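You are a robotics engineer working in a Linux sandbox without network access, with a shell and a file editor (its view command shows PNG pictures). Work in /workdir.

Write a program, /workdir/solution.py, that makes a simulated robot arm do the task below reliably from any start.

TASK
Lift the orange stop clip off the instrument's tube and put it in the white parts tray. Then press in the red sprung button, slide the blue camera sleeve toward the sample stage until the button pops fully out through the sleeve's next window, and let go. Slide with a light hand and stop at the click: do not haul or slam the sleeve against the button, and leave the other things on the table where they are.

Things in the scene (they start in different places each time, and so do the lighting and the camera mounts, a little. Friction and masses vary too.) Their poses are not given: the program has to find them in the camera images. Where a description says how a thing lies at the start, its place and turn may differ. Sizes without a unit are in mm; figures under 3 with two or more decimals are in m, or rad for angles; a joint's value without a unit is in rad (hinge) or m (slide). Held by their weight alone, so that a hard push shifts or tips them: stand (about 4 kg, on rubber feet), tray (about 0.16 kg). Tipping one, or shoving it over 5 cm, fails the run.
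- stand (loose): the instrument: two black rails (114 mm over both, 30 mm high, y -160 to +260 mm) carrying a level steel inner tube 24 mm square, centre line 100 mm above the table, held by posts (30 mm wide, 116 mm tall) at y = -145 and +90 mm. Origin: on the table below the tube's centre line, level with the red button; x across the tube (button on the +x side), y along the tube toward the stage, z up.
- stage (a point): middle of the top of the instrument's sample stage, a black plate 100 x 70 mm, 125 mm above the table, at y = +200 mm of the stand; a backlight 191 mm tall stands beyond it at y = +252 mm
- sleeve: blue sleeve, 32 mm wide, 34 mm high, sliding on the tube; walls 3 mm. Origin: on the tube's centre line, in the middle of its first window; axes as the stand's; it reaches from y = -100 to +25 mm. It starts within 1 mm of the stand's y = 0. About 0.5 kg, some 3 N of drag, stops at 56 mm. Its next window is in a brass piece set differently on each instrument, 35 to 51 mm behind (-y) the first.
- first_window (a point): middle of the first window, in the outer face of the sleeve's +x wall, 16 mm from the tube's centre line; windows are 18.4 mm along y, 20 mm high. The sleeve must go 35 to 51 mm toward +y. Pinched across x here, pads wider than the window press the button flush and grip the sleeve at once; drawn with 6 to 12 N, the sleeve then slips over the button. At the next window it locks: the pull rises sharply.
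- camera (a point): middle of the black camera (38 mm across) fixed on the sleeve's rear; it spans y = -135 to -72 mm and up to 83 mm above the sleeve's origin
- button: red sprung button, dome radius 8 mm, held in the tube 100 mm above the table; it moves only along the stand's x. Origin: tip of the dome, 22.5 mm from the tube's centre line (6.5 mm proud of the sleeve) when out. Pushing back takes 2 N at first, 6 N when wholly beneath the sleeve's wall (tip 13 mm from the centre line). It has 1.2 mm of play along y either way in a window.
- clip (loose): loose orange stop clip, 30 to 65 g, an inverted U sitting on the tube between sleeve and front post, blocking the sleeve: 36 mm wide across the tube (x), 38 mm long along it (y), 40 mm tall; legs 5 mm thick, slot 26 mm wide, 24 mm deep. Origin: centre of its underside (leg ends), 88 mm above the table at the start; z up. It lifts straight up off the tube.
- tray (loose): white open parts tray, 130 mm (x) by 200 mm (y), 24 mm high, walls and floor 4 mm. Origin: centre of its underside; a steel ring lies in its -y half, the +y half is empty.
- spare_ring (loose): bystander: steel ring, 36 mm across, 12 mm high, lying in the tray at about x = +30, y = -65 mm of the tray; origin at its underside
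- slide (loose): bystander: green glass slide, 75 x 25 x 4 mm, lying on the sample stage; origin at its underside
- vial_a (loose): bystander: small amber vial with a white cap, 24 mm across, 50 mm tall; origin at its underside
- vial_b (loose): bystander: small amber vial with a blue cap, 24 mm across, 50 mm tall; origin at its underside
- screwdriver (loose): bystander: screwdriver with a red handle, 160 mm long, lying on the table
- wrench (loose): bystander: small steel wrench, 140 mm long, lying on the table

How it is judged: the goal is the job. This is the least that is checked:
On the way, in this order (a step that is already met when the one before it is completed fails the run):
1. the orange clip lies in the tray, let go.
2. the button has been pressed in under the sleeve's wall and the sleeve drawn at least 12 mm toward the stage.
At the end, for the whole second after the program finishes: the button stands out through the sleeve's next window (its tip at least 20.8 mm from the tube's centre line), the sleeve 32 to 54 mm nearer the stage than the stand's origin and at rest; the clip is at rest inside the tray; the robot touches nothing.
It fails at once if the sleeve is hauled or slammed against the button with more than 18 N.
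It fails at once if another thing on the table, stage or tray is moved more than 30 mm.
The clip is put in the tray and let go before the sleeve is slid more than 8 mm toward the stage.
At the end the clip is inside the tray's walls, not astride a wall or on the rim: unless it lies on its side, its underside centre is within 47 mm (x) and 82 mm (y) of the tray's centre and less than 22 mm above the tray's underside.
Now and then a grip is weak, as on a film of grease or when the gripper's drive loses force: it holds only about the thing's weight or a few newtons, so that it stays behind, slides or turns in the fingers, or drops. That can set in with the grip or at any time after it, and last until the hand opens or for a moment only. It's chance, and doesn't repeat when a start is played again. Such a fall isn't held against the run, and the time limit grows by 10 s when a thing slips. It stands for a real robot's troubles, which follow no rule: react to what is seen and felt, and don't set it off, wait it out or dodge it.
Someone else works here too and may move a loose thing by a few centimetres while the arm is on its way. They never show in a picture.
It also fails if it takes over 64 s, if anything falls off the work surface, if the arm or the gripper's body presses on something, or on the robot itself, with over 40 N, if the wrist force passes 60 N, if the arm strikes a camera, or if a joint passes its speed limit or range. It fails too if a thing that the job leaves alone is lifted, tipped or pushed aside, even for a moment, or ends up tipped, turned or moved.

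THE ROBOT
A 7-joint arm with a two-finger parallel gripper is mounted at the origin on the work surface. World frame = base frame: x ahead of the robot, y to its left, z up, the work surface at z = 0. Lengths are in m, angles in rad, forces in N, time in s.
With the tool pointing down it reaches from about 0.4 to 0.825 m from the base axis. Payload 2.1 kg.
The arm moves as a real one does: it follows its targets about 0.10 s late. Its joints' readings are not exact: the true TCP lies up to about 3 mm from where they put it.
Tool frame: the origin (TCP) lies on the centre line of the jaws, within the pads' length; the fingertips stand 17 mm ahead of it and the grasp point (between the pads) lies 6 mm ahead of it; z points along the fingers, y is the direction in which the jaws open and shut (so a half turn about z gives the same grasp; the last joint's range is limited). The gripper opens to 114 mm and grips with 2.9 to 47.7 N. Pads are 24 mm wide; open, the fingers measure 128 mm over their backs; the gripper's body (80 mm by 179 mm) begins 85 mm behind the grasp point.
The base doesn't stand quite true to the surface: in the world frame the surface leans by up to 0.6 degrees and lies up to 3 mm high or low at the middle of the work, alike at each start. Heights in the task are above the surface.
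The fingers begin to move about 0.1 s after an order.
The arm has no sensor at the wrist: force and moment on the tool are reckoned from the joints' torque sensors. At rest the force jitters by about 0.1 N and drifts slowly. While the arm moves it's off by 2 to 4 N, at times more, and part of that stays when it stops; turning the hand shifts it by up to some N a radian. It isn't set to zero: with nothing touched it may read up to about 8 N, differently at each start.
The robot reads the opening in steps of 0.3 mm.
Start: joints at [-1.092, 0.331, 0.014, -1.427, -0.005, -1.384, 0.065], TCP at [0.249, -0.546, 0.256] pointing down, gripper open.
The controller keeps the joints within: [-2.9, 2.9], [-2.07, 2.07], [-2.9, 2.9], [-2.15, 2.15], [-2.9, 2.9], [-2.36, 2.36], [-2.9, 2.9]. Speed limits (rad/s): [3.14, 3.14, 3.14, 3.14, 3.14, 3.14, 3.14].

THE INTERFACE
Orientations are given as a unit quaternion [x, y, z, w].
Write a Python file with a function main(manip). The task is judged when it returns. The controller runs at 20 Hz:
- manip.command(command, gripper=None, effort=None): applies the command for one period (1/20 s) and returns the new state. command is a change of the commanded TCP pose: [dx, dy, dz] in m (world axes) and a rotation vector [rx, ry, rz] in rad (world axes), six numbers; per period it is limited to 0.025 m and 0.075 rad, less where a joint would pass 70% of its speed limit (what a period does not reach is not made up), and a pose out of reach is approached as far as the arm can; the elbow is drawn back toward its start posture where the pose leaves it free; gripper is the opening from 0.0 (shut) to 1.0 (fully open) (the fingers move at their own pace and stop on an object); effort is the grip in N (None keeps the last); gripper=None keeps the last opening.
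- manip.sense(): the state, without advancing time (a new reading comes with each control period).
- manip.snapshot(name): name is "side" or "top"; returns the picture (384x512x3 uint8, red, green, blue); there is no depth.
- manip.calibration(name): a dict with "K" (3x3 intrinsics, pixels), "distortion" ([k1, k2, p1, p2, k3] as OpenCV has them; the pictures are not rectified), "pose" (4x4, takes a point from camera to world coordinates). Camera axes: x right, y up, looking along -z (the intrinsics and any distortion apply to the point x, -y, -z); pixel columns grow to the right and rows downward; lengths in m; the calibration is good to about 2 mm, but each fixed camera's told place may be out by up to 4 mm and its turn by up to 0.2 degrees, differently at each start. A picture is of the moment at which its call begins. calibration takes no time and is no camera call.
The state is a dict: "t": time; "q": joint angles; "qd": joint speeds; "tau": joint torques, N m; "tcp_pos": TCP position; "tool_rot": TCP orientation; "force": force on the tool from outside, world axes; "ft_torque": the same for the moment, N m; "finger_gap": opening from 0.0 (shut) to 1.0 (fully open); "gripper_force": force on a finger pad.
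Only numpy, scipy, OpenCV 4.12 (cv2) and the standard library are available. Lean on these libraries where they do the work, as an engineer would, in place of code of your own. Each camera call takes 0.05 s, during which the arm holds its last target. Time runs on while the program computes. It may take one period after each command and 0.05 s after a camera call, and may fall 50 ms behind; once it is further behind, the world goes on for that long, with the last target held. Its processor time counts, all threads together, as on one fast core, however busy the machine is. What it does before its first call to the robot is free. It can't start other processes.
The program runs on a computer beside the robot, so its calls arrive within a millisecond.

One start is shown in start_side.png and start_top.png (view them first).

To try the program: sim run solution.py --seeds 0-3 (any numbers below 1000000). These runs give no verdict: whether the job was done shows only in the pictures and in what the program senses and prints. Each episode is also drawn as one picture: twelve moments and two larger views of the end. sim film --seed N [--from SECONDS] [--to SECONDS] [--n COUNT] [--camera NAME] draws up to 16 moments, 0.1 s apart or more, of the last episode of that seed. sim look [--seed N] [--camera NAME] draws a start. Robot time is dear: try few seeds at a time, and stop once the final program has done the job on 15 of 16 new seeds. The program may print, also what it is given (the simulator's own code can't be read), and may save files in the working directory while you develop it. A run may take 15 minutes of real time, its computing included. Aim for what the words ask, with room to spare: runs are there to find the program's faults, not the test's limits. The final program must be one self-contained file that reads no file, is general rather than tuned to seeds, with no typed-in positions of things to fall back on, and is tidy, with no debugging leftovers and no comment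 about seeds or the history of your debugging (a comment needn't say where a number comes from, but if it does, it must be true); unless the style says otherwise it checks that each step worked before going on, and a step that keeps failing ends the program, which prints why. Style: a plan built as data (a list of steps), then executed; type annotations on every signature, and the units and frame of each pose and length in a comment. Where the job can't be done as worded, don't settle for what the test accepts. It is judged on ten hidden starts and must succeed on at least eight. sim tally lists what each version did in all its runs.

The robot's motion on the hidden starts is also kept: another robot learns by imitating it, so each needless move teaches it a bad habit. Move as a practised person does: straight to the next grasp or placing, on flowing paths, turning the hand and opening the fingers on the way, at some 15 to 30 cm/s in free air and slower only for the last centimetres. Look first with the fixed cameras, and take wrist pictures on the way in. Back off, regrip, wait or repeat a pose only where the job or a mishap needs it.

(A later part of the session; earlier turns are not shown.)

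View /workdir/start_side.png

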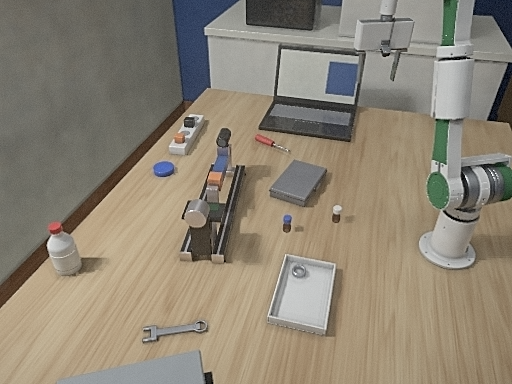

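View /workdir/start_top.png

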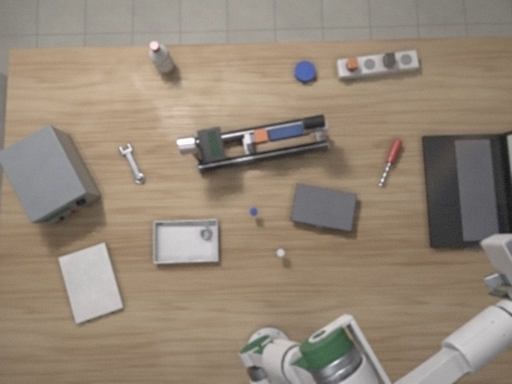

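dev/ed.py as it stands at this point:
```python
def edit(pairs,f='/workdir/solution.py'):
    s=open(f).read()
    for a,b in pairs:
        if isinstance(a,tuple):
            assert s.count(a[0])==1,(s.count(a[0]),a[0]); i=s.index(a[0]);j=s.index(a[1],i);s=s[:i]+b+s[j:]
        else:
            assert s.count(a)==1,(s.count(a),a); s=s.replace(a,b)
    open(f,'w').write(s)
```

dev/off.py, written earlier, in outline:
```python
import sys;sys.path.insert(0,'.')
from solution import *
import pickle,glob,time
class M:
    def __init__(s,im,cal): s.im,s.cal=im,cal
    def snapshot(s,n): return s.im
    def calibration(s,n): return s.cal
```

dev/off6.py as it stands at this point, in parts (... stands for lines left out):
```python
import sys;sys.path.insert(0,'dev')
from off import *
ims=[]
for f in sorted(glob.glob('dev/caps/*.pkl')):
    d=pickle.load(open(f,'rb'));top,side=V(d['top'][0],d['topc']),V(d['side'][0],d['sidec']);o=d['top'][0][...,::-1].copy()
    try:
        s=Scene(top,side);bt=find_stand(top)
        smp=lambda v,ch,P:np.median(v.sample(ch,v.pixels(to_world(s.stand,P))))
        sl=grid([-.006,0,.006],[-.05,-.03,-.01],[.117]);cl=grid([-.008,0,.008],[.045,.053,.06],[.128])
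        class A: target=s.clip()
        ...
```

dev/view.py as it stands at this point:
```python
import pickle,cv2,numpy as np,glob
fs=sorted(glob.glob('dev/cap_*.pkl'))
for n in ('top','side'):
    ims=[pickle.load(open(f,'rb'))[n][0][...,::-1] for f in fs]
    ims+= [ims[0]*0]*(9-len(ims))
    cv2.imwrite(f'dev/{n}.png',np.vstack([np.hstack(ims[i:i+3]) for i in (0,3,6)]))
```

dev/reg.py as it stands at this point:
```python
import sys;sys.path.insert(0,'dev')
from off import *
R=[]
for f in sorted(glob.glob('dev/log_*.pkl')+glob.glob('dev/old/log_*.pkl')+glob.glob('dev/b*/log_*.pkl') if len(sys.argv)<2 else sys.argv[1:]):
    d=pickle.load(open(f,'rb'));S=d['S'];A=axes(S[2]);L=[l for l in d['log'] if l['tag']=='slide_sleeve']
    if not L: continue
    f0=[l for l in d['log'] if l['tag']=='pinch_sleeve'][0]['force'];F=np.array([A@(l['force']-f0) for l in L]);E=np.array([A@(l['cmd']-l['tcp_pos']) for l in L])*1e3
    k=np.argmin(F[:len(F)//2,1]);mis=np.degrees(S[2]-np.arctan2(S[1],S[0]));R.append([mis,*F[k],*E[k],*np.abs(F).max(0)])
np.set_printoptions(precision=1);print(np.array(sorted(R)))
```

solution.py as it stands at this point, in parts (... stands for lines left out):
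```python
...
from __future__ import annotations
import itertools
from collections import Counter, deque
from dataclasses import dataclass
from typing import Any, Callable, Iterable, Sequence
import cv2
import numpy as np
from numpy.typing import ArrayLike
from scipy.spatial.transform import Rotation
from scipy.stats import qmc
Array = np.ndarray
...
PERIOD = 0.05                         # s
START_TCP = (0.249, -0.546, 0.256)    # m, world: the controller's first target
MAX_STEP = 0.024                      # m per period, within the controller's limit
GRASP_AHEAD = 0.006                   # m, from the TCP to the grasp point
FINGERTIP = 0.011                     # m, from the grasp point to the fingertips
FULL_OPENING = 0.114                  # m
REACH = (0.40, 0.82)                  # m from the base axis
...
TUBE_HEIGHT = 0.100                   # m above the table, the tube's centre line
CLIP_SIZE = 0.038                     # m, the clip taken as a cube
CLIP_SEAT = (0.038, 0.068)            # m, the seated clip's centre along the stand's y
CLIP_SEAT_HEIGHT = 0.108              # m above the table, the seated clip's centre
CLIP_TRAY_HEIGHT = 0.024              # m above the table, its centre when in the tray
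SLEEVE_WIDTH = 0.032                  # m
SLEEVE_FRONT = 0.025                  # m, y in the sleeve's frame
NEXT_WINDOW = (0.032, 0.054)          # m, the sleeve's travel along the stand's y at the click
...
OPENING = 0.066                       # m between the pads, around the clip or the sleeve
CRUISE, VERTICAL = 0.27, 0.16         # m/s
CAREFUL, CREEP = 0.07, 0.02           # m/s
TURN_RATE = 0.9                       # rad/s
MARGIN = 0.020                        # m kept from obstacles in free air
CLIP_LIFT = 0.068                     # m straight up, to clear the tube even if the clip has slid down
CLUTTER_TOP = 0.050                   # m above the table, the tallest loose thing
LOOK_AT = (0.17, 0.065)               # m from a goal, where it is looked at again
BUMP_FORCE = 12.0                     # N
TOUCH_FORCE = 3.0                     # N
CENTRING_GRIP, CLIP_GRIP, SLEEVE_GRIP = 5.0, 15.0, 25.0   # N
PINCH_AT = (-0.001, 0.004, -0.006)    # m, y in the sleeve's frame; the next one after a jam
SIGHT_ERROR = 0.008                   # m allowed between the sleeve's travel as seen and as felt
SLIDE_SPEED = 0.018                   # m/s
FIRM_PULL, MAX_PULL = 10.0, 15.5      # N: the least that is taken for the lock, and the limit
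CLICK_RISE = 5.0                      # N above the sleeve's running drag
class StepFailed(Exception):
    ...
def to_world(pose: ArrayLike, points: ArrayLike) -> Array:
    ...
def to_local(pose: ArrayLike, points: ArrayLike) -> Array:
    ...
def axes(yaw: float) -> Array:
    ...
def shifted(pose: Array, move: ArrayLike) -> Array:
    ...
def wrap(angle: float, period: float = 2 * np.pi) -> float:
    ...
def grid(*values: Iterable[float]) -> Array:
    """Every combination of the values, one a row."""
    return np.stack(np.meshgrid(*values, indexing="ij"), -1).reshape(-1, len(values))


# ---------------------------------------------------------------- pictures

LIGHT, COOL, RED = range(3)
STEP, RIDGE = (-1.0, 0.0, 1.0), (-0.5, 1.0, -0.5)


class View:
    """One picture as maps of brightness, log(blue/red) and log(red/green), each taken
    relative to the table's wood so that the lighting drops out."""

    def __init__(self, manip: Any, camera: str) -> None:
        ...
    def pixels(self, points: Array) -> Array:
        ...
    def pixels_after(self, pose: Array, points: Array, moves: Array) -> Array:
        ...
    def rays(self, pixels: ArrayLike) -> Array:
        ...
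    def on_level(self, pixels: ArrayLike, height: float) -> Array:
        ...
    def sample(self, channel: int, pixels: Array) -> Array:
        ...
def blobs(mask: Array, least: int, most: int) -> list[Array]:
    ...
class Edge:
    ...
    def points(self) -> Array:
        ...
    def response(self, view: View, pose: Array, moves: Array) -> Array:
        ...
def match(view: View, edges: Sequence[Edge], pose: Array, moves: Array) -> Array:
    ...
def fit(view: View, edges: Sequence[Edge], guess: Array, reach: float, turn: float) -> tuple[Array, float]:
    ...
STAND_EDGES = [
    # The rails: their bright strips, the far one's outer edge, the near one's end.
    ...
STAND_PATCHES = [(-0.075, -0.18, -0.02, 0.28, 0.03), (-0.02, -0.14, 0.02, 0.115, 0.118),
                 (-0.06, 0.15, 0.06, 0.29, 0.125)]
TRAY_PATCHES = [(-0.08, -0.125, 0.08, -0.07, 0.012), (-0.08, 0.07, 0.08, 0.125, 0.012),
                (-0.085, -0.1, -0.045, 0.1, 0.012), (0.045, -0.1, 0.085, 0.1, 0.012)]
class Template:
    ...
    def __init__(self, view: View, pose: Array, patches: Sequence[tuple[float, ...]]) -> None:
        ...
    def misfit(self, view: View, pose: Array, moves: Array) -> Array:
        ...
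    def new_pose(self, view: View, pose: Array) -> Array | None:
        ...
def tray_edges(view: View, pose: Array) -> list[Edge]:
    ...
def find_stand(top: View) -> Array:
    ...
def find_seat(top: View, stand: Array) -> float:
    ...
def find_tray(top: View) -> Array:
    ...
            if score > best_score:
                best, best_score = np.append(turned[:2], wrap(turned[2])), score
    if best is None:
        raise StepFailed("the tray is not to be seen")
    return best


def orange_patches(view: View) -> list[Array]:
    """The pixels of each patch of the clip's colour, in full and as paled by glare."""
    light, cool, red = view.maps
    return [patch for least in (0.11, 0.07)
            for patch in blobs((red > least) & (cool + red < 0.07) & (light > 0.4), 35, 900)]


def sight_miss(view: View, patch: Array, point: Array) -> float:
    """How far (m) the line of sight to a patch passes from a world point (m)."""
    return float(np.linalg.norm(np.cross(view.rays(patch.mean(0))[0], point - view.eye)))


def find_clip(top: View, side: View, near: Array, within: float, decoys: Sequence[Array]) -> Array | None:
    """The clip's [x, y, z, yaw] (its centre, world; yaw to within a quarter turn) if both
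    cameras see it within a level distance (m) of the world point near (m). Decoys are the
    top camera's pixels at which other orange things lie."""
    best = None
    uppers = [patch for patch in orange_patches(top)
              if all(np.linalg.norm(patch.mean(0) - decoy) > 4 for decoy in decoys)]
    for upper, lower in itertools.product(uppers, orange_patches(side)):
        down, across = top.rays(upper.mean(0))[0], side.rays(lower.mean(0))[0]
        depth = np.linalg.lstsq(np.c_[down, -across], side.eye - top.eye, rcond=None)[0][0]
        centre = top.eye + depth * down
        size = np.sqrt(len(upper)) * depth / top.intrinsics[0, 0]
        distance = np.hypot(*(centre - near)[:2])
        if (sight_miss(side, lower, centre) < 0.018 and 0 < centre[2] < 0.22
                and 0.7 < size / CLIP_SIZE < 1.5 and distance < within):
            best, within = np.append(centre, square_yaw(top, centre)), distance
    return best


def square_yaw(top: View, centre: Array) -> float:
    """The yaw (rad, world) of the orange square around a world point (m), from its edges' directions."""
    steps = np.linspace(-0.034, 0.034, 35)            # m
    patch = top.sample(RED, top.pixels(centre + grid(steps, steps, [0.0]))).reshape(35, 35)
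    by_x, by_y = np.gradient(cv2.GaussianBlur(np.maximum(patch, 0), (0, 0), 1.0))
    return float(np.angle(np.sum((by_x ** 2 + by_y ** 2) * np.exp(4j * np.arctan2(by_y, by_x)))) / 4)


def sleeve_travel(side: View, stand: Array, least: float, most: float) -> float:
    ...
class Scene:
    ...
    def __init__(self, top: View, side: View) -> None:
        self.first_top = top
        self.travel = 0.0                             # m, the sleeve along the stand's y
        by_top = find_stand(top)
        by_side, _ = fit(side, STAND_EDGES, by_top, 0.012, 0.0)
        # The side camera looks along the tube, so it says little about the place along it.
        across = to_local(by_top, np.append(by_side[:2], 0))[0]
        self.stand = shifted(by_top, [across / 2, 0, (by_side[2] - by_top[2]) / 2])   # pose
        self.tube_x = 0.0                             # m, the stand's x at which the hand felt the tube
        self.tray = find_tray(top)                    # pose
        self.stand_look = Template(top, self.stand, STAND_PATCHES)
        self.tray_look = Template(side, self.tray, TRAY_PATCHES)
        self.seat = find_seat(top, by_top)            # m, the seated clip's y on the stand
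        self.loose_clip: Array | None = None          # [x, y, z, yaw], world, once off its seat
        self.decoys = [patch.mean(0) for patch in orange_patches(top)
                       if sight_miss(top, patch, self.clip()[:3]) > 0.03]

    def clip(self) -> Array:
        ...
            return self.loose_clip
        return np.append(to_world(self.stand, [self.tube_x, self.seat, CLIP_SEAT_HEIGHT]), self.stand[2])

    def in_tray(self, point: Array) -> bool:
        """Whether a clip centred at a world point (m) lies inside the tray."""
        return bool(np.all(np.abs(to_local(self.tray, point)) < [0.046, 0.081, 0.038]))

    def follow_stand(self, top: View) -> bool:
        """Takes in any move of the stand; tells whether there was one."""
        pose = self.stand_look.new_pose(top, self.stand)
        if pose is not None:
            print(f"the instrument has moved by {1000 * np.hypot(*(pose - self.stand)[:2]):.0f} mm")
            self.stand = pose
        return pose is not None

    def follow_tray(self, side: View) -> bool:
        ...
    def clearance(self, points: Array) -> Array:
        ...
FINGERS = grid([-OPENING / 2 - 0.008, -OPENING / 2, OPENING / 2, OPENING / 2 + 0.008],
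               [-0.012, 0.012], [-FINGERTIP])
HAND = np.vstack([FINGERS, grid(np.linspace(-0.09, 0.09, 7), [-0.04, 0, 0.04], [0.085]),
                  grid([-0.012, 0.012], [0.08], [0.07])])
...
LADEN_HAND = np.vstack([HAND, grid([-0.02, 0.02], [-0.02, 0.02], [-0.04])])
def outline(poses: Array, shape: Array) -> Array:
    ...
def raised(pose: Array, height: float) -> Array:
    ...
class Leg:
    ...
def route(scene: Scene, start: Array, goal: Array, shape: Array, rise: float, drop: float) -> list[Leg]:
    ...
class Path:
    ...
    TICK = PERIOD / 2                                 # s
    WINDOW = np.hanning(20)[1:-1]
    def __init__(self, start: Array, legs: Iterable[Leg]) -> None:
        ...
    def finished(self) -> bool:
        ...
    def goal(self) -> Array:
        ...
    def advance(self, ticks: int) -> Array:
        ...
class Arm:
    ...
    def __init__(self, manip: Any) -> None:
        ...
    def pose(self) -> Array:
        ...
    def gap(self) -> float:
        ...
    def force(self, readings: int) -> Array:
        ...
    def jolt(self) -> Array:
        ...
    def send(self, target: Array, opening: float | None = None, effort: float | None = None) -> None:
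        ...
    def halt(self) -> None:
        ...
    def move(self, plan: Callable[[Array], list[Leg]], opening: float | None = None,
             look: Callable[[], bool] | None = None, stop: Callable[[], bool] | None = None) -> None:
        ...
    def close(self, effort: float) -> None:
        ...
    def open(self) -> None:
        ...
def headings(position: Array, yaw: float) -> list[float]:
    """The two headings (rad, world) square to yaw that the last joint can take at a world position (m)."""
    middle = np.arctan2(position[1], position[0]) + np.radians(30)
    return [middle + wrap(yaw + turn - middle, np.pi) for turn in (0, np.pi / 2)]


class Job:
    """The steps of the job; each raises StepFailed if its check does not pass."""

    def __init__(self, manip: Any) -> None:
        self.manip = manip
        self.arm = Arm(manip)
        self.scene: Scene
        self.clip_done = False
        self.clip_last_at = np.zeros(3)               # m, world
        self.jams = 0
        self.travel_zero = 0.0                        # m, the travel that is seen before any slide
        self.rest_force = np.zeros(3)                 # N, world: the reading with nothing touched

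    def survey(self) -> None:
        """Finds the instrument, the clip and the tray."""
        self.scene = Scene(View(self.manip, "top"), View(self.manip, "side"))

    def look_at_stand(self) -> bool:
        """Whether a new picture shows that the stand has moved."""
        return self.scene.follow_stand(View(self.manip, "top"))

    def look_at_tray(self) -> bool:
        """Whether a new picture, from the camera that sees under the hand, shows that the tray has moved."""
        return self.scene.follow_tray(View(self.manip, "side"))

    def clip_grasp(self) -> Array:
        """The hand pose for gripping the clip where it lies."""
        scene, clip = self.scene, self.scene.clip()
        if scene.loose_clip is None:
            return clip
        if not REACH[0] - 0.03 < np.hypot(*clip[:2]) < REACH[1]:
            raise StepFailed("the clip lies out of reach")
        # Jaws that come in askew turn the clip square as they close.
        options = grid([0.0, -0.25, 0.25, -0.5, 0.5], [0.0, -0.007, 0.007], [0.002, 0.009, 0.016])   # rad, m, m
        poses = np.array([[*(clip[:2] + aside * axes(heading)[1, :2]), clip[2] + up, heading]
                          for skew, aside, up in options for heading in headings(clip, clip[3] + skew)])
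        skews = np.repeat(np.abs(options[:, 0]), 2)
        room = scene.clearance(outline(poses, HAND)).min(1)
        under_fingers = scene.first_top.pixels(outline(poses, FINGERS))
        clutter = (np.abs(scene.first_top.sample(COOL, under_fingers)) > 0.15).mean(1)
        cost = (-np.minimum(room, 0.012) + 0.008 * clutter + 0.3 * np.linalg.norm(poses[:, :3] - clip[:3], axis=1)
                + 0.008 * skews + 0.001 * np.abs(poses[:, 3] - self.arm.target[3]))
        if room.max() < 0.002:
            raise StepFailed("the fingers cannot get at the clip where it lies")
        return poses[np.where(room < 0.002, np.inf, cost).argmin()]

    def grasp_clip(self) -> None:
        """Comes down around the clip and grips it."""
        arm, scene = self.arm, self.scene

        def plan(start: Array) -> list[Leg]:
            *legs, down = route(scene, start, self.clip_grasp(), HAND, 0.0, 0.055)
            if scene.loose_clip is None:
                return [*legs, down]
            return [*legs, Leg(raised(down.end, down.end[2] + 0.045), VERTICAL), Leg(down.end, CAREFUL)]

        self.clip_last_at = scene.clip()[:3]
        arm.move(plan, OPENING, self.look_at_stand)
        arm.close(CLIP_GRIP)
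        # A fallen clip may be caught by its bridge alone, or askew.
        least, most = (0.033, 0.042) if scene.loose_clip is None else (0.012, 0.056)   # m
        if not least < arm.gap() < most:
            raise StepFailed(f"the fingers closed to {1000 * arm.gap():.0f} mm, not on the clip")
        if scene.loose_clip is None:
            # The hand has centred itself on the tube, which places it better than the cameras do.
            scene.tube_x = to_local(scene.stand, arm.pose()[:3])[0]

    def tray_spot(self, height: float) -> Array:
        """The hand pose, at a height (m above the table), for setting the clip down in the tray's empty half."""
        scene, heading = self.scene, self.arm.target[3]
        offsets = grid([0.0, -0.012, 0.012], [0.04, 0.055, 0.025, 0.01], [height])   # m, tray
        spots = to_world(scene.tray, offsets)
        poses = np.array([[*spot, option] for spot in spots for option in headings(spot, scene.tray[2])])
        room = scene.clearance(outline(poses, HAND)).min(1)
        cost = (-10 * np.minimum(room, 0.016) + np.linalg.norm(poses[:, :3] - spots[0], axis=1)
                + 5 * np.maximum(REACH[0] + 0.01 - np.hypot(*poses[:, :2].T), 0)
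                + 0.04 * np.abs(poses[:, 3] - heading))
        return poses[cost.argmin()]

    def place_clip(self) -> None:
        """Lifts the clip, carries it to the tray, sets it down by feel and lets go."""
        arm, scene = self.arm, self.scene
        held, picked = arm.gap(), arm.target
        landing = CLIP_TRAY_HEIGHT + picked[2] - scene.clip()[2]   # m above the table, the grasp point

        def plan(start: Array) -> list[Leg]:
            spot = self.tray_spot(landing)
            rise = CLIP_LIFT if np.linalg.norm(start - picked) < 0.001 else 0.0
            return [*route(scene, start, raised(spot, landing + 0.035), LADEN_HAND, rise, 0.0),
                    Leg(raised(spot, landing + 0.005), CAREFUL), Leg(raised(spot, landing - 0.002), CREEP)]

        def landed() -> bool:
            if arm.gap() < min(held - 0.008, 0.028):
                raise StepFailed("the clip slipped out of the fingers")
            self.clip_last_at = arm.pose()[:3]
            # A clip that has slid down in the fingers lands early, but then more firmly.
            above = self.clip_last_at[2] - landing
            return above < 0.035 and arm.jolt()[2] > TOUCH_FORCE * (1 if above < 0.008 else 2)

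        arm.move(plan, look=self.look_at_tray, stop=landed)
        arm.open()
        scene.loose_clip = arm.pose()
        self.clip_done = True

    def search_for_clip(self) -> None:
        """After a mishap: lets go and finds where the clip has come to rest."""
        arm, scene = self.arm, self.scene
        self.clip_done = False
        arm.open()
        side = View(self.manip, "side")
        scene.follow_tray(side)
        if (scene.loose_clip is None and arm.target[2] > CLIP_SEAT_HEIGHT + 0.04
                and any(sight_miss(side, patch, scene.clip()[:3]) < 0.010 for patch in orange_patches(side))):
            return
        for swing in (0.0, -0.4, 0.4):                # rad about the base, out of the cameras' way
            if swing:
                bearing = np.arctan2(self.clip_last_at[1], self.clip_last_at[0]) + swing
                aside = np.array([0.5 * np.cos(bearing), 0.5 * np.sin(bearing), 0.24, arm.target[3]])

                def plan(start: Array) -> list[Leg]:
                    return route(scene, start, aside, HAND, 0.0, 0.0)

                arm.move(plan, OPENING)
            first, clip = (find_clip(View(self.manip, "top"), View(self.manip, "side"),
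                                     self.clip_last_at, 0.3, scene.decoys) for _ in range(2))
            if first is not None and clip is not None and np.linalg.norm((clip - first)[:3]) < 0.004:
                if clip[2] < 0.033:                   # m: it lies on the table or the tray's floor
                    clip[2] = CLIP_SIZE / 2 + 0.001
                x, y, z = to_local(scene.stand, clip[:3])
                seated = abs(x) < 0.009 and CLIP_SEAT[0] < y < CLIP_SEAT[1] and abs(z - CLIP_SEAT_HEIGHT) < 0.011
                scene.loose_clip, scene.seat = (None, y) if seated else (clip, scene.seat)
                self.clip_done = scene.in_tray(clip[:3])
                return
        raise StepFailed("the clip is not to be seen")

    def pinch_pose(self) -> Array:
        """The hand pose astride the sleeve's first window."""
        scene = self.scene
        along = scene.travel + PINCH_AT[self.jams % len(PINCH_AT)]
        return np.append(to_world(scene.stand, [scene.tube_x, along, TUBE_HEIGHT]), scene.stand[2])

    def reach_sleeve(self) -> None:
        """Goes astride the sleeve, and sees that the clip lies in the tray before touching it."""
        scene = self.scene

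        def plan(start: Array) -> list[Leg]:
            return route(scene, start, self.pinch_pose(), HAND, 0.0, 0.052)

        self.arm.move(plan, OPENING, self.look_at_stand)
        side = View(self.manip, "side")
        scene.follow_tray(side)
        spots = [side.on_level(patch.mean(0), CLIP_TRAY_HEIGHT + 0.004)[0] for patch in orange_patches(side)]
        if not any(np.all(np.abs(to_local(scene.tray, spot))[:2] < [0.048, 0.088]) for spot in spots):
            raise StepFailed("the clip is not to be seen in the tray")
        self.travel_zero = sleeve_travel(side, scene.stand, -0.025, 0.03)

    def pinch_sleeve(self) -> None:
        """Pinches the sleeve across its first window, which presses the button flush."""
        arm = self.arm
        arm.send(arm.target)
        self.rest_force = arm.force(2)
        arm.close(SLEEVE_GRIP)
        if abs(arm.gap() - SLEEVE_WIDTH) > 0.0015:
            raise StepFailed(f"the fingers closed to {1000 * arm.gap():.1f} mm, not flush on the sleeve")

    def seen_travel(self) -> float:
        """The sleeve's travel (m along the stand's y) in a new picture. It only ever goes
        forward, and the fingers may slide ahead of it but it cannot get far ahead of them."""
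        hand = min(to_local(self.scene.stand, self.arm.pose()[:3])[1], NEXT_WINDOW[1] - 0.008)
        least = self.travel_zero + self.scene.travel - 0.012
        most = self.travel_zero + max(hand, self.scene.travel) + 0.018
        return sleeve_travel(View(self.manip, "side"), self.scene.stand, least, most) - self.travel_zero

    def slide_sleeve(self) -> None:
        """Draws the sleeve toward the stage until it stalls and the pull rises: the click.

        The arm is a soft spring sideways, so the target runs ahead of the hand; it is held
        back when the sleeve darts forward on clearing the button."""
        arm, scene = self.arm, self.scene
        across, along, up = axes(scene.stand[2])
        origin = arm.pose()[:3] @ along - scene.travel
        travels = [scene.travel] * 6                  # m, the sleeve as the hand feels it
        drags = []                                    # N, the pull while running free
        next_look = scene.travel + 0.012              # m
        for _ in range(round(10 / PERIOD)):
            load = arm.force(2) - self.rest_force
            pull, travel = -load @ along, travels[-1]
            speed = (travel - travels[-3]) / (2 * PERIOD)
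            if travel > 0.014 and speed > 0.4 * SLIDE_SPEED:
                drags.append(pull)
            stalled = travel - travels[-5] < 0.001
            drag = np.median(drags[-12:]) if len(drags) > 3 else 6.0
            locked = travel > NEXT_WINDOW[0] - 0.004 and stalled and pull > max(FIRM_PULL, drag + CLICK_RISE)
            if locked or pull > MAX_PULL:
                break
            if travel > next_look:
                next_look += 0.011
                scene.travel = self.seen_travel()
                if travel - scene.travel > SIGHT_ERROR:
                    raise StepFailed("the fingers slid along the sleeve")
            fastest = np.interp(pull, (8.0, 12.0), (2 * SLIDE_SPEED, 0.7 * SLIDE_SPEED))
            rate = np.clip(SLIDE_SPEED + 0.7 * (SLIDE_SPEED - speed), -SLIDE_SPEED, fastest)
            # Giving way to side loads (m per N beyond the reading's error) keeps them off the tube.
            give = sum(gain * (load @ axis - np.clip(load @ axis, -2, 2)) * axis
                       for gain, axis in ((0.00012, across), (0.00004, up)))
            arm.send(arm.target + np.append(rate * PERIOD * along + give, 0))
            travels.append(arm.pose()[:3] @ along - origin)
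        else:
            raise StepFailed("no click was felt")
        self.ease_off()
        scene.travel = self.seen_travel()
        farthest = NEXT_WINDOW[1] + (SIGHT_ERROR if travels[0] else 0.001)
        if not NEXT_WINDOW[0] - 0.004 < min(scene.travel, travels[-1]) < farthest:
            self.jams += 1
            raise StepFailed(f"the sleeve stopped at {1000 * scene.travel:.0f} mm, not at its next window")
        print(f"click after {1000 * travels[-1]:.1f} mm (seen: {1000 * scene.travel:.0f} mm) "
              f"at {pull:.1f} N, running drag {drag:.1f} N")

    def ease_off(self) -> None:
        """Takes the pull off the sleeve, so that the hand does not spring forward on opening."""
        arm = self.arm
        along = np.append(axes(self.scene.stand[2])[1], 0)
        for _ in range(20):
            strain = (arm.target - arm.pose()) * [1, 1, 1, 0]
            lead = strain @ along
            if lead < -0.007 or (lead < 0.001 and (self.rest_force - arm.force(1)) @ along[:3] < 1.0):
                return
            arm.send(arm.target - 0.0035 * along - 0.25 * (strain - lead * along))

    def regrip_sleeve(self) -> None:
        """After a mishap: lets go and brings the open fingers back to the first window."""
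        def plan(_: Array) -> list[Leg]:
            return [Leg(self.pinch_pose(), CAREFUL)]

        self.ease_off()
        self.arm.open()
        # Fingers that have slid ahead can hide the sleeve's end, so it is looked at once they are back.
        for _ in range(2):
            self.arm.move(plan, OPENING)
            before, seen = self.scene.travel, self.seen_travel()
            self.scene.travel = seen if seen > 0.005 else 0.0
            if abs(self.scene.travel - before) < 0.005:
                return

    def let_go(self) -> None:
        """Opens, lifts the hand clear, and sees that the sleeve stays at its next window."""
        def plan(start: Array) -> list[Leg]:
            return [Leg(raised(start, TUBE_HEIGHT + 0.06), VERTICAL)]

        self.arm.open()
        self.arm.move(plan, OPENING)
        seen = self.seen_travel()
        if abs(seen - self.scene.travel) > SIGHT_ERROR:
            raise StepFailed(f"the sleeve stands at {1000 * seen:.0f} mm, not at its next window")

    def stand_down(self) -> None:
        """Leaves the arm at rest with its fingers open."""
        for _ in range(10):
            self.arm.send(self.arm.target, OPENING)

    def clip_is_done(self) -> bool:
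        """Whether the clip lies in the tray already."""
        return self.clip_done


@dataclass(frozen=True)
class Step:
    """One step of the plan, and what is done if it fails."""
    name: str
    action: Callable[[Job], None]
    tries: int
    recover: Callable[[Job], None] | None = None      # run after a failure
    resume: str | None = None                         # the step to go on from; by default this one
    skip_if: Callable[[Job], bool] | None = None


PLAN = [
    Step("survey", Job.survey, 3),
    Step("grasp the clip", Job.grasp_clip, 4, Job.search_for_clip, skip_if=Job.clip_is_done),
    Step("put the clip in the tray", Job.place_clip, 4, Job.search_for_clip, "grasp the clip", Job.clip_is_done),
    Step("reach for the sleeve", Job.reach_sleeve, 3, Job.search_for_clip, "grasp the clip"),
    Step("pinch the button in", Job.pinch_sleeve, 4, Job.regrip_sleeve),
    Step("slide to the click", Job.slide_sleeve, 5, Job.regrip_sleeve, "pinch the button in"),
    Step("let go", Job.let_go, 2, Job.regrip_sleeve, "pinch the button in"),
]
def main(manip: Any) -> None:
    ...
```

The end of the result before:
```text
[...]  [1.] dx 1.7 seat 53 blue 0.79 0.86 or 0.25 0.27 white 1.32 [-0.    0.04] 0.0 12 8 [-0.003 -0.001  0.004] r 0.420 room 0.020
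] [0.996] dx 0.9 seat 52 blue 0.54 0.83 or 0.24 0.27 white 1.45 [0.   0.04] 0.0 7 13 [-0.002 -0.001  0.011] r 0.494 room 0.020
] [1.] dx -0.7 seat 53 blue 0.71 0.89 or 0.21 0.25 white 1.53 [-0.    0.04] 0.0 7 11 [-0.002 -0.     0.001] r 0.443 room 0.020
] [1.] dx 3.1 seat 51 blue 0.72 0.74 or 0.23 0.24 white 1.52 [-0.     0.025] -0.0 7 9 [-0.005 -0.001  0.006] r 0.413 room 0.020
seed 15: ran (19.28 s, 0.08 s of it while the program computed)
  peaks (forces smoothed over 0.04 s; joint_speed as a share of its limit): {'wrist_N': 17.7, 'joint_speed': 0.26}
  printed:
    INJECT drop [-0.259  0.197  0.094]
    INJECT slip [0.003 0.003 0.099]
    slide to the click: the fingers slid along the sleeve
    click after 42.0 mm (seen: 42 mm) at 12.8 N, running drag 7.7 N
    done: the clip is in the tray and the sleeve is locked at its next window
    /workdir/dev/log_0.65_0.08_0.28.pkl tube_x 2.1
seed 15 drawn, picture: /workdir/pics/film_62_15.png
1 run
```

```bash
cd /workdir; cat > dev/e10.py <<'E'
from ed import edit
edit([
("abs(z - CLIP_SEAT_HEIGHT) < 0.011","abs(z - CLIP_SEAT_HEIGHT) < 0.016"),
("clip[2] < 0.033: ","clip[2] < 0.036: "),
])
E
cd dev; python3 e10.py; cd ..; sim run solution.py --seeds 200-207
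```

```text
seed 200: ran (16.57 s, 0.12 s of it while the program computed)
  peaks (forces smoothed over 0.04 s; joint_speed as a share of its limit): {'wrist_N': 10.27, 'joint_speed': 0.28}
  printed:
    click after 44.9 mm (seen: 47 mm) at 11.1 N, running drag 5.6 N
    done: the clip is in the tray and the sleeve is locked at its next window
seed 201: ran (17.75 s, 0.05 s of it while the program computed)
  peaks (forces smoothed over 0.04 s; joint_speed as a share of its limit): {'wrist_N': 11.4, 'joint_speed': 0.35}
  printed:
    click after 40.5 mm (seen: 39 mm) at 10.1 N, running drag 4.7 N
    done: the clip is in the tray and the sleeve is locked at its next window
seed 202: ran (17.68 s, 0.13 s of it while the program computed)
  peaks (forces smoothed over 0.04 s; joint_speed as a share of its limit): {'wrist_N': 12.35, 'joint_speed': 0.24}
  printed:
    click after 51.6 mm (seen: 48 mm) at 11.5 N, running drag 3.4 N
    done: the clip is in the tray and the sleeve is locked at its next window
seed 203: ran (15.79 s, 0.09 s of it while the program computed)
  peaks (forces smoothed over 0.04 s; joint_speed as a share of its limit): {'wrist_N': 10.73, 'joint_speed': 0.28}
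  printed:
    click after 38.7 mm (seen: 39 mm) at 10.4 N, running drag 4.7 N
    done: the clip is in the tray and the sleeve is locked at its next window
seed 204: ran (18.53 s, 0.13 s of it while the program computed)
  peaks (forces smoothed over 0.04 s; joint_speed as a share of its limit): {'wrist_N': 11.14, 'joint_speed': 0.34}
  printed:
    click after 48.2 mm (seen: 48 mm) at 11.2 N, running drag 5.6 N
    done: the clip is in the tray and the sleeve is locked at its next window
seed 205: ran (16.69 s, 0.09 s of it while the program computed)
  peaks (forces smoothed over 0.04 s; joint_speed as a share of its limit): {'wrist_N': 10.92, 'joint_speed': 0.29}
  printed:
    click after 47.4 mm (seen: 50 mm) at 11.2 N, running drag 5.7 N
    done: the clip is in the tray and the sleeve is locked at its next window
seed 206: ran (17.54 s, 0.09 s of it while the program computed)
  peaks (forces smoothed over 0.04 s; joint_speed as a share of its limit): {'wrist_N': 10.87, 'joint_speed': 0.29}
  printed:
    click after 38.6 mm (seen: 40 mm) at 10.5 N, running drag 5.0 N
    done: the clip is in the tray and the sleeve is locked at its next window
seed 207: ran (16.77 s, 0.07 s of it while the program computed)
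  peaks (forces smoothed over 0.04 s; joint_speed as a share of its limit): {'wrist_N': 11.15, 'joint_speed': 0.25}
  printed:
    click after 47.1 mm (seen: 50 mm) at 10.8 N, running drag 3.6 N
    done: the clip is in the tray and the sleeve is locked at its next window
seed 200 drawn, picture: /workdir/pics/film_70_200.png
seed 201 drawn, picture: /workdir/pics/film_70_201.png
seed 202 drawn, picture: /workdir/pics/film_70_202.png
seed 203 drawn, picture: /workdir/pics/film_70_203.png
seed 204 drawn, picture: /workdir/pics/film_70_204.png
seed 205 drawn, picture: /workdir/pics/film_70_205.png
seed 206 drawn, picture: /workdir/pics/film_70_206.png
seed 207 drawn, picture: /workdir/pics/film_70_207.png
8 run
```

```bash
cd /workdir; sim run solution.py --seeds 208-215 | grep -v drawn; python3 - <<'E'
import cv2,glob,numpy as np
ims=[cv2.imread(glob.glob(f'pics/film_*_{s}.png')[0]) for s in range(200,216)]
t=[np.hstack([i[745:1045,130:470],i[800:1100,700:1040]]) for i in ims]
cv2.imwrite('dev/o.png',np.vstack([np.hstack(t[i:i+2]) for i in range(0,8,2)]));cv2.imwrite('dev/o2.png',np.vstack([np.hstack(t[i:i+2]) for i in range(8,16,2)]))
E
```

View /workdir/dev/o.png

View /workdir/dev/o2.png

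```text
seed 208: ran (20.77 s, 0.07 s of it while the program computed)
  peaks (forces smoothed over 0.04 s; joint_speed as a share of its limit): {'wrist_N': 10.72, 'joint_speed': 0.28}
  printed:
    put the clip in the tray: the clip slipped out of the fingers
    click after 43.5 mm (seen: 45 mm) at 12.3 N, running drag 6.6 N
    done: the clip is in the tray and the sleeve is locked at its next window
seed 209: ran (18.17 s, 0.07 s of it while the program computed)
  peaks (forces smoothed over 0.04 s; joint_speed as a share of its limit): {'wrist_N': 10.63, 'joint_speed': 0.28}
  printed:
    click after 52.5 mm (seen: 54 mm) at 11.3 N, running drag 5.6 N
    done: the clip is in the tray and the sleeve is locked at its next window
seed 210: ran (16.35 s, 0.1 s of it while the program computed)
  peaks (forces smoothed over 0.04 s; joint_speed as a share of its limit): {'wrist_N': 13.49, 'joint_speed': 0.27}
  printed:
    click after 49.5 mm (seen: 51 mm) at 10.7 N, running drag 3.3 N
    done: the clip is in the tray and the sleeve is locked at its next window
seed 211: ran (16.82 s, 0.07 s of it while the program computed)
  peaks (forces smoothed over 0.04 s; joint_speed as a share of its limit): {'wrist_N': 11.33, 'joint_speed': 0.3}
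  printed:
    click after 45.7 mm (seen: 48 mm) at 11.0 N, running drag 5.5 N
    done: the clip is in the tray and the sleeve is locked at its next window
seed 212: ran (15.89 s, 0.09 s of it while the program computed)
  peaks (forces smoothed over 0.04 s; joint_speed as a share of its limit): {'wrist_N': 10.82, 'joint_speed': 0.28}
  printed:
    click after 40.4 mm (seen: 45 mm) at 10.9 N, running drag 4.4 N
    done: the clip is in the tray and the sleeve is locked at its next window
seed 213: ran (16.67 s, 0.07 s of it while the program computed)
  peaks (forces smoothed over 0.04 s; joint_speed as a share of its limit): {'wrist_N': 11.5, 'joint_speed': 0.32}
  printed:
    click after 52.5 mm (seen: 54 mm) at 10.3 N, running drag 4.8 N
    done: the clip is in the tray and the sleeve is locked at its next window
seed 214: ran (17.17 s, 0.07 s of it while the program computed)
  peaks (forces smoothed over 0.04 s; joint_speed as a share of its limit): {'wrist_N': 11.14, 'joint_speed': 0.26}
  printed:
    reach for the sleeve: the clip is not to be seen in the tray
    click after 40.1 mm (seen: 44 mm) at 10.8 N, running drag 5.7 N
    done: the clip is in the tray and the sleeve is locked at its next window
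seed 215: ran (17.64 s, 0.09 s of it while the program computed)
  peaks (forces smoothed over 0.04 s; joint_speed as a share of its limit): {'wrist_N': 10.86, 'joint_speed': 0.23}
  printed:
    click after 38.5 mm (seen: 38 mm) at 11.3 N, running drag 3.6 N
    done: the clip is in the tray and the sleeve is locked at its next window
8 run
```

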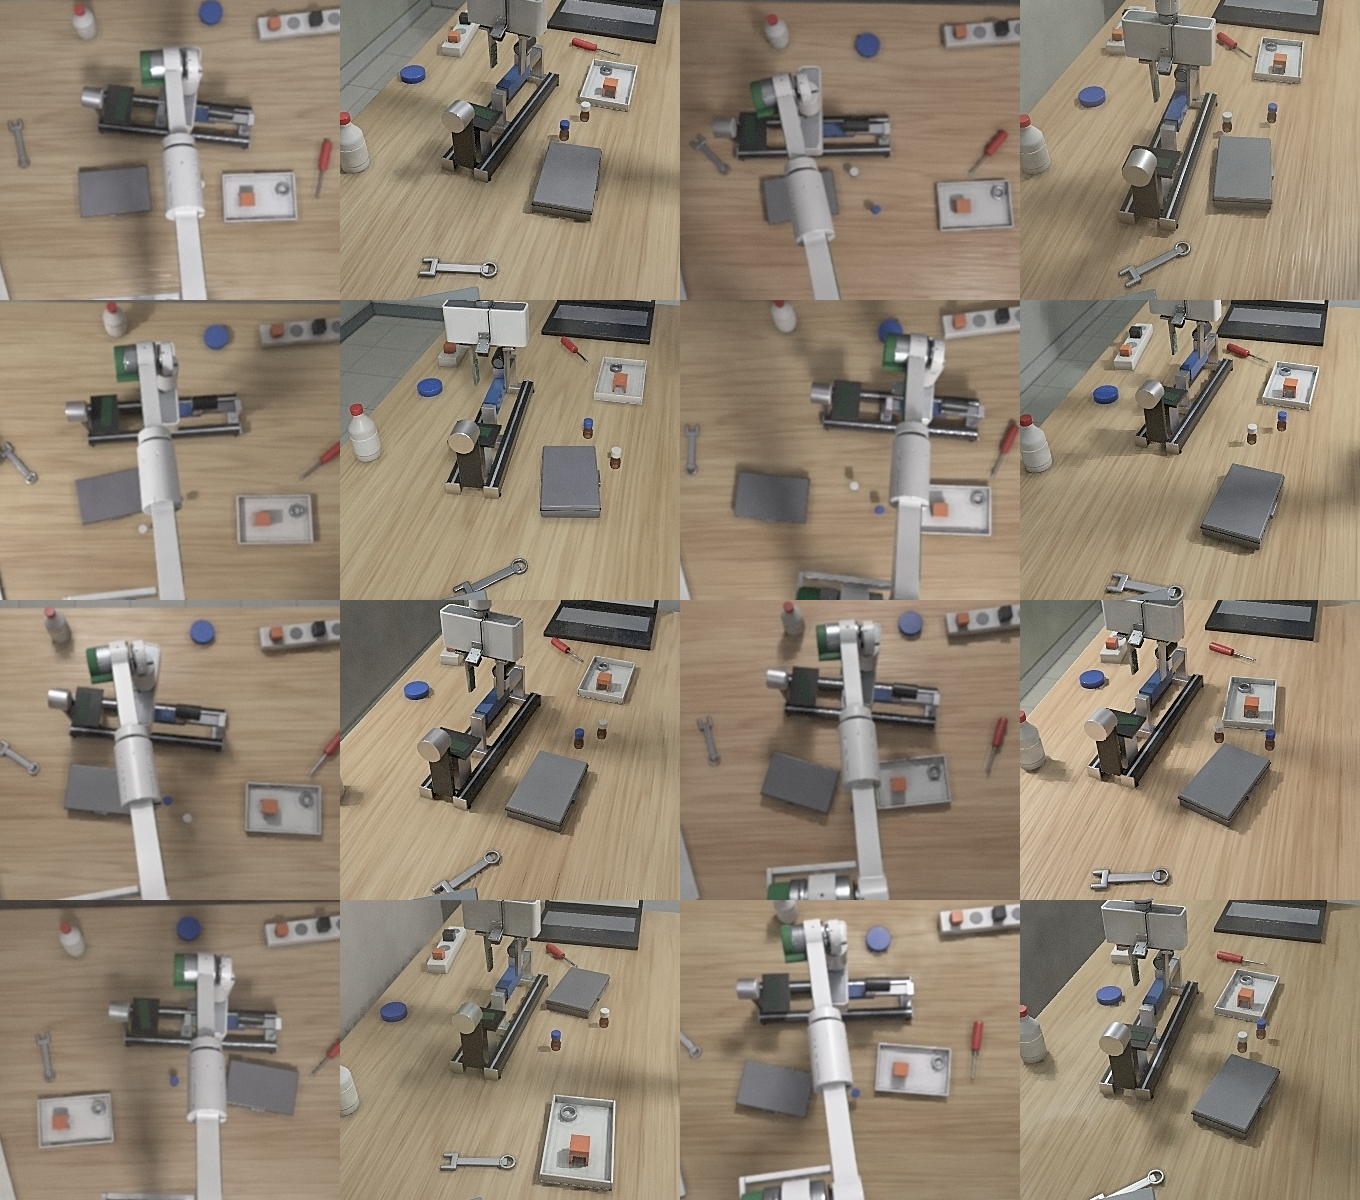

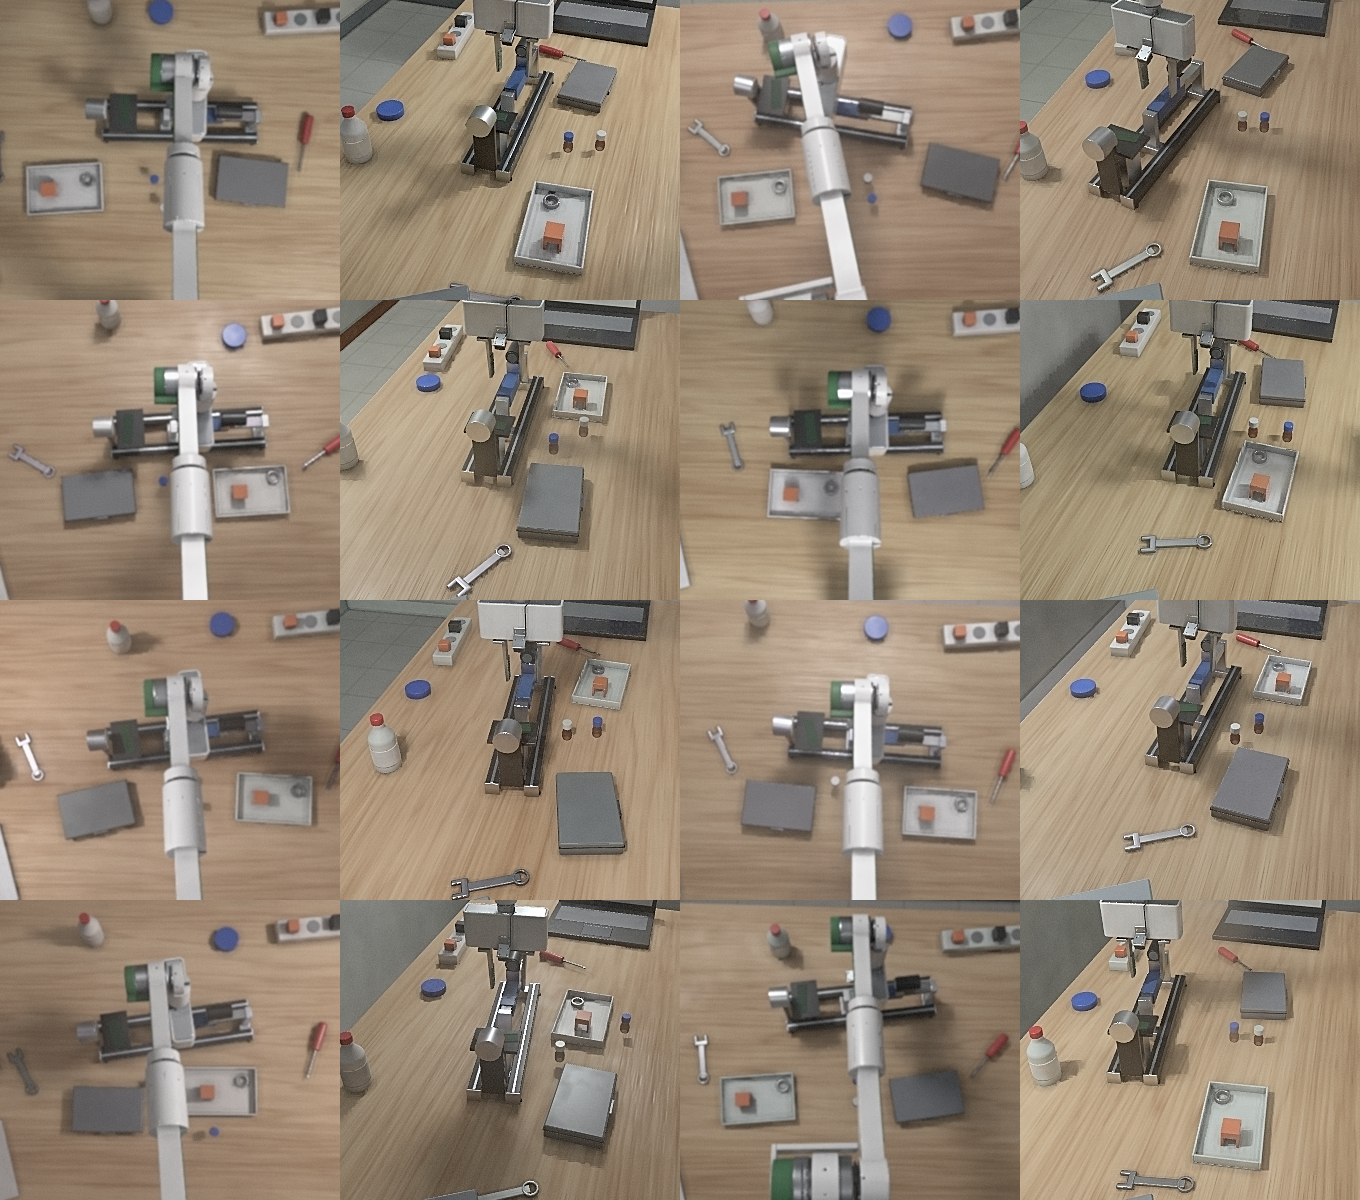

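```bash
cd /workdir; mv dev/log_* dev/old; cat solution.py dev/harness.py > dev/run.py; sim film --seed 208 --from 3.5 --to 9 --n 16 --camera side;  sim run dev/run.py --seeds 214; cat > dev/t6.py <<'E'
import sys;sys.path.insert(0,'dev')
from off import *
d=pickle.load(open(glob.glob('dev/log_*')[0],'rb'));r=[]
for tag,n,t,im in d['pics']:
    if tag in('reach_sleeve','search_for_clip') and t>0:
        v=V(im,d['cal'][n]);c=v.pixels(to_world(d['T'],[0,.04,.03])).astype(int)-25;sl=np.s_[c[1]:c[1]+50,c[0]:c[0]+50]
        print(tag,n,t,[(len(p),to_local(d['T'],v.on_level(p.mean(0),.028))[0][:2]) for p in orange_patches(v) if np.abs(p.mean(0)-c-25).max()<30],[(v.maps[RED][sl]>x).sum() for x in(.11,.07,.04)])
        if n=='side' and len(r)<1:
            r.append(cv2.resize(im[sl][...,::-1],None,fx=8,fy=8));np.set_printoptions(precision=2);print(v.maps[RED][sl][16:34:2,16:34:2]);print((v.maps[RED]+v.maps[COOL])[sl][16:34:2,16:34:2])
cv2.imwrite('dev/o.png',r[0])
E
python3 dev/t6.py
```

```text
picture: /workdir/pics/part_1_208.png
seed 214: ran (15.77 s, 0.07 s of it while the program computed)
  peaks (forces smoothed over 0.04 s; joint_speed as a share of its limit): {'wrist_N': 11.15, 'joint_speed': 0.26}
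  printed:
    click after 40.1 mm (seen: 44 mm) at 10.8 N, running drag 4.6 N
    done: the clip is in the tray and the sleeve is locked at its next window
    /workdir/dev/log_0.61_-0.01_-0.10.pkl tube_x -0.3
seed 214 drawn, picture: /workdir/pics/film_79_214.png
1 run
reach_sleeve top 8.0167 [] [np.int64(0), np.int64(0), np.int64(0)]
reach_sleeve top 8.7667 [(63, array([-0.003,  0.032])), (87, array([-0.003,  0.032]))] [np.int64(63), np.int64(88), np.int64(102)]
reach_sleeve side 9.3167 [(36, array([0.004, 0.045]))] [np.int64(19), np.int64(36), np.int64(89)]
[[-0.1  -0.09 -0.06 -0.02 -0.03 -0.06 -0.07 -0.08 -0.09]
 [-0.1  -0.08 -0.03  0.01  0.02  0.02 -0.   -0.02 -0.06]
 [-0.1  -0.07 -0.01  0.04  0.05  0.06  0.06  0.03 -0.02]
 [-0.1  -0.05  0.01  0.04  0.05  0.06  0.06  0.04 -0.03]
 [-0.09 -0.03  0.06  0.07  0.05  0.05  0.05  0.03 -0.05]
 [-0.09 -0.01  0.13  0.15  0.15  0.16  0.11  0.05 -0.06]
 [-0.08 -0.01  0.05  0.03  0.06  0.08  0.11  0.03 -0.07]
 [-0.09 -0.02 -0.01 -0.06 -0.07 -0.06 -0.01 -0.01 -0.08]
 [-0.09 -0.04 -0.05 -0.08 -0.09 -0.08 -0.03 -0.04 -0.09]]
[[0.13 0.13 0.11 0.09 0.1  0.11 0.12 0.12 0.13]
 [0.13 0.12 0.11 0.09 0.09 0.09 0.09 0.1  0.12]
 [0.13 0.12 0.1  0.08 0.08 0.07 0.07 0.08 0.1 ]
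 [0.13 0.11 0.1  0.08 0.08 0.07 0.07 0.08 0.1 ]
 [0.12 0.1  0.06 0.07 0.08 0.08 0.08 0.08 0.11]
 [0.13 0.09 0.02 0.01 0.02 0.02 0.03 0.06 0.11]
 [0.13 0.09 0.06 0.08 0.06 0.04 0.02 0.07 0.12]
 [0.13 0.09 0.1  0.12 0.12 0.11 0.09 0.09 0.12]
 [0.13 0.1  0.11 0.13 0.13 0.12 0.1  0.1  0.12]]
```

```bash
cd /workdir; cat > dev/e11.py <<'E'
from ed import edit
edit([
("STEP, RIDGE = ","ORANGE = (0.11, 0.07, 0.03)           # the clip's least redness: in full, and as paled by glare\nSTEP, RIDGE = "),
(("def orange_patches(","def sight_miss("),'''def orange_patches(view: View, levels: Iterable[float] = ORANGE) -> list[Array]:
    """The pixels of each patch of the clip's colour, at each level of redness."""
    light, cool, red = view.maps
    return [patch for least in levels
            for patch in blobs((red > least) & (cool + red < 0.13 - 0.6 * least) & (light > 0.4), 30, 900)]


'''),
(("    best = None\n    uppers","def square_yaw("),'''    for level in range(len(ORANGE)):
        best = None
        uppers = [patch for patch in orange_patches(top, ORANGE[:min(level, 1) + 1])
                  if all(np.linalg.norm(patch.mean(0) - decoy) > 4 for decoy in decoys)]
        for upper, lower in itertools.product(uppers, orange_patches(side, [ORANGE[level]])):
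            down, across = top.rays(upper.mean(0))[0], side.rays(lower.mean(0))[0]
            depth = np.linalg.lstsq(np.c_[down, -across], side.eye - top.eye, rcond=None)[0][0]
            centre = top.eye + depth * down
            size = np.sqrt(len(upper)) * depth / top.intrinsics[0, 0]
            distance = np.hypot(*(centre - near)[:2])
            if (sight_miss(side, lower, centre) < 0.018 and 0 < centre[2] < 0.22
                    and 0.7 < size / CLIP_SIZE < 1.5 and distance < within):
                best, within = centre, distance
        if best is not None:
            return np.append(best, square_yaw(top, best))
    return None


'''),
("for patch in orange_patches(top)\n","for patch in orange_patches(top, ORANGE[:2])\n"),
("    def follow_stand(",'''    def shows_clip_in_tray(self, side: View) -> bool:
        """Whether the side camera, which sees under the hand, sees the clip within the tray's walls."""
        spots = [side.on_level(patch.mean(0), CLIP_TRAY_HEIGHT + 0.004)[0] for patch in orange_patches(side)]
        return any(np.all(np.abs(to_local(self.tray, spot))[:2] < [0.048, 0.084]) for spot in spots)

    def follow_stand('''),
(("        spots = [side.on_level(patch.mean(0), CLIP_TRAY_HEIGHT + 0.004)[0] for patch in orange_patches(side)]\n        if not any","            raise StepFailed(\"the clip is not to be seen in the tray"),"        if not scene.shows_clip_in_tray(side):\n"),
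('''                self.clip_done = scene.in_tray(clip[:3])
                return
''','''                self.clip_done = scene.in_tray(clip[:3])
                return
            if scene.shows_clip_in_tray(side) and scene.shows_clip_in_tray(View(self.manip, "side")):
                self.clip_done = True
                return
'''),
])
E
cd dev; python3 e11.py; cd ..; cat > dev/off7.py <<'E'
import sys;sys.path.insert(0,'dev')
from off import *
import os
fp=0;E=[]
for f in sorted(glob.glob('dev/caps/*.pkl')+glob.glob('dev/cap_*.pkl')):
    d=pickle.load(open(f,'rb'));top,side=V(d['top'][0],d['topc']),V(d['side'][0],d['sidec']);s=Scene(top,side)
    fp+=s.shows_clip_in_tray(side);E.append(find_clip(top,side,s.clip()[:3],.3,s.decoys)[:3]-s.clip()[:3])
print('false positives on empty trays',fp,'of',len(E),'max clip error',np.abs(E).max(0))
for f in sorted(glob.glob('dev/log_*.pkl')+glob.glob('dev/old/log_*.pkl')):
    d=pickle.load(open(f,'rb'));P=d['pics'];s=Scene(V(P[0][3],d['cal']['top']),V(P[1][3],d['cal']['side']))
    t0=time.process_time();r=[s.shows_clip_in_tray(V(im,d['cal'][n])) for tag,n,t,im in P if n=='side' and tag in('reach_sleeve','slide_sleeve','let_go')]
    print(sum(r),'/',len(r),'%.0fms'%((time.process_time()-t0)/max(1,len(r))*1e3),end=' | ')
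E
python3 dev/off7.py
```

View /workdir/pics/part_1_208.png

```text
false positives on empty trays 0 of 38 max clip error [0.008 0.002 0.015]
6 / 6 10ms | 6 / 6 8ms | 7 / 7 9ms | 6 / 6 12ms | 6 / 6 8ms | 7 / 7 11ms | 7 / 7 13ms | 6 / 6 8ms | 6 / 6 9ms | 8 / 8 11ms | 6 / 6 7ms | 7 / 7 9ms | 6 / 6 6ms | 7 / 7 8ms | 7 / 7 6ms | 7 / 7 9ms | 7 / 7 8ms | 8 / 8 8ms | 7 / 7 10ms |
```

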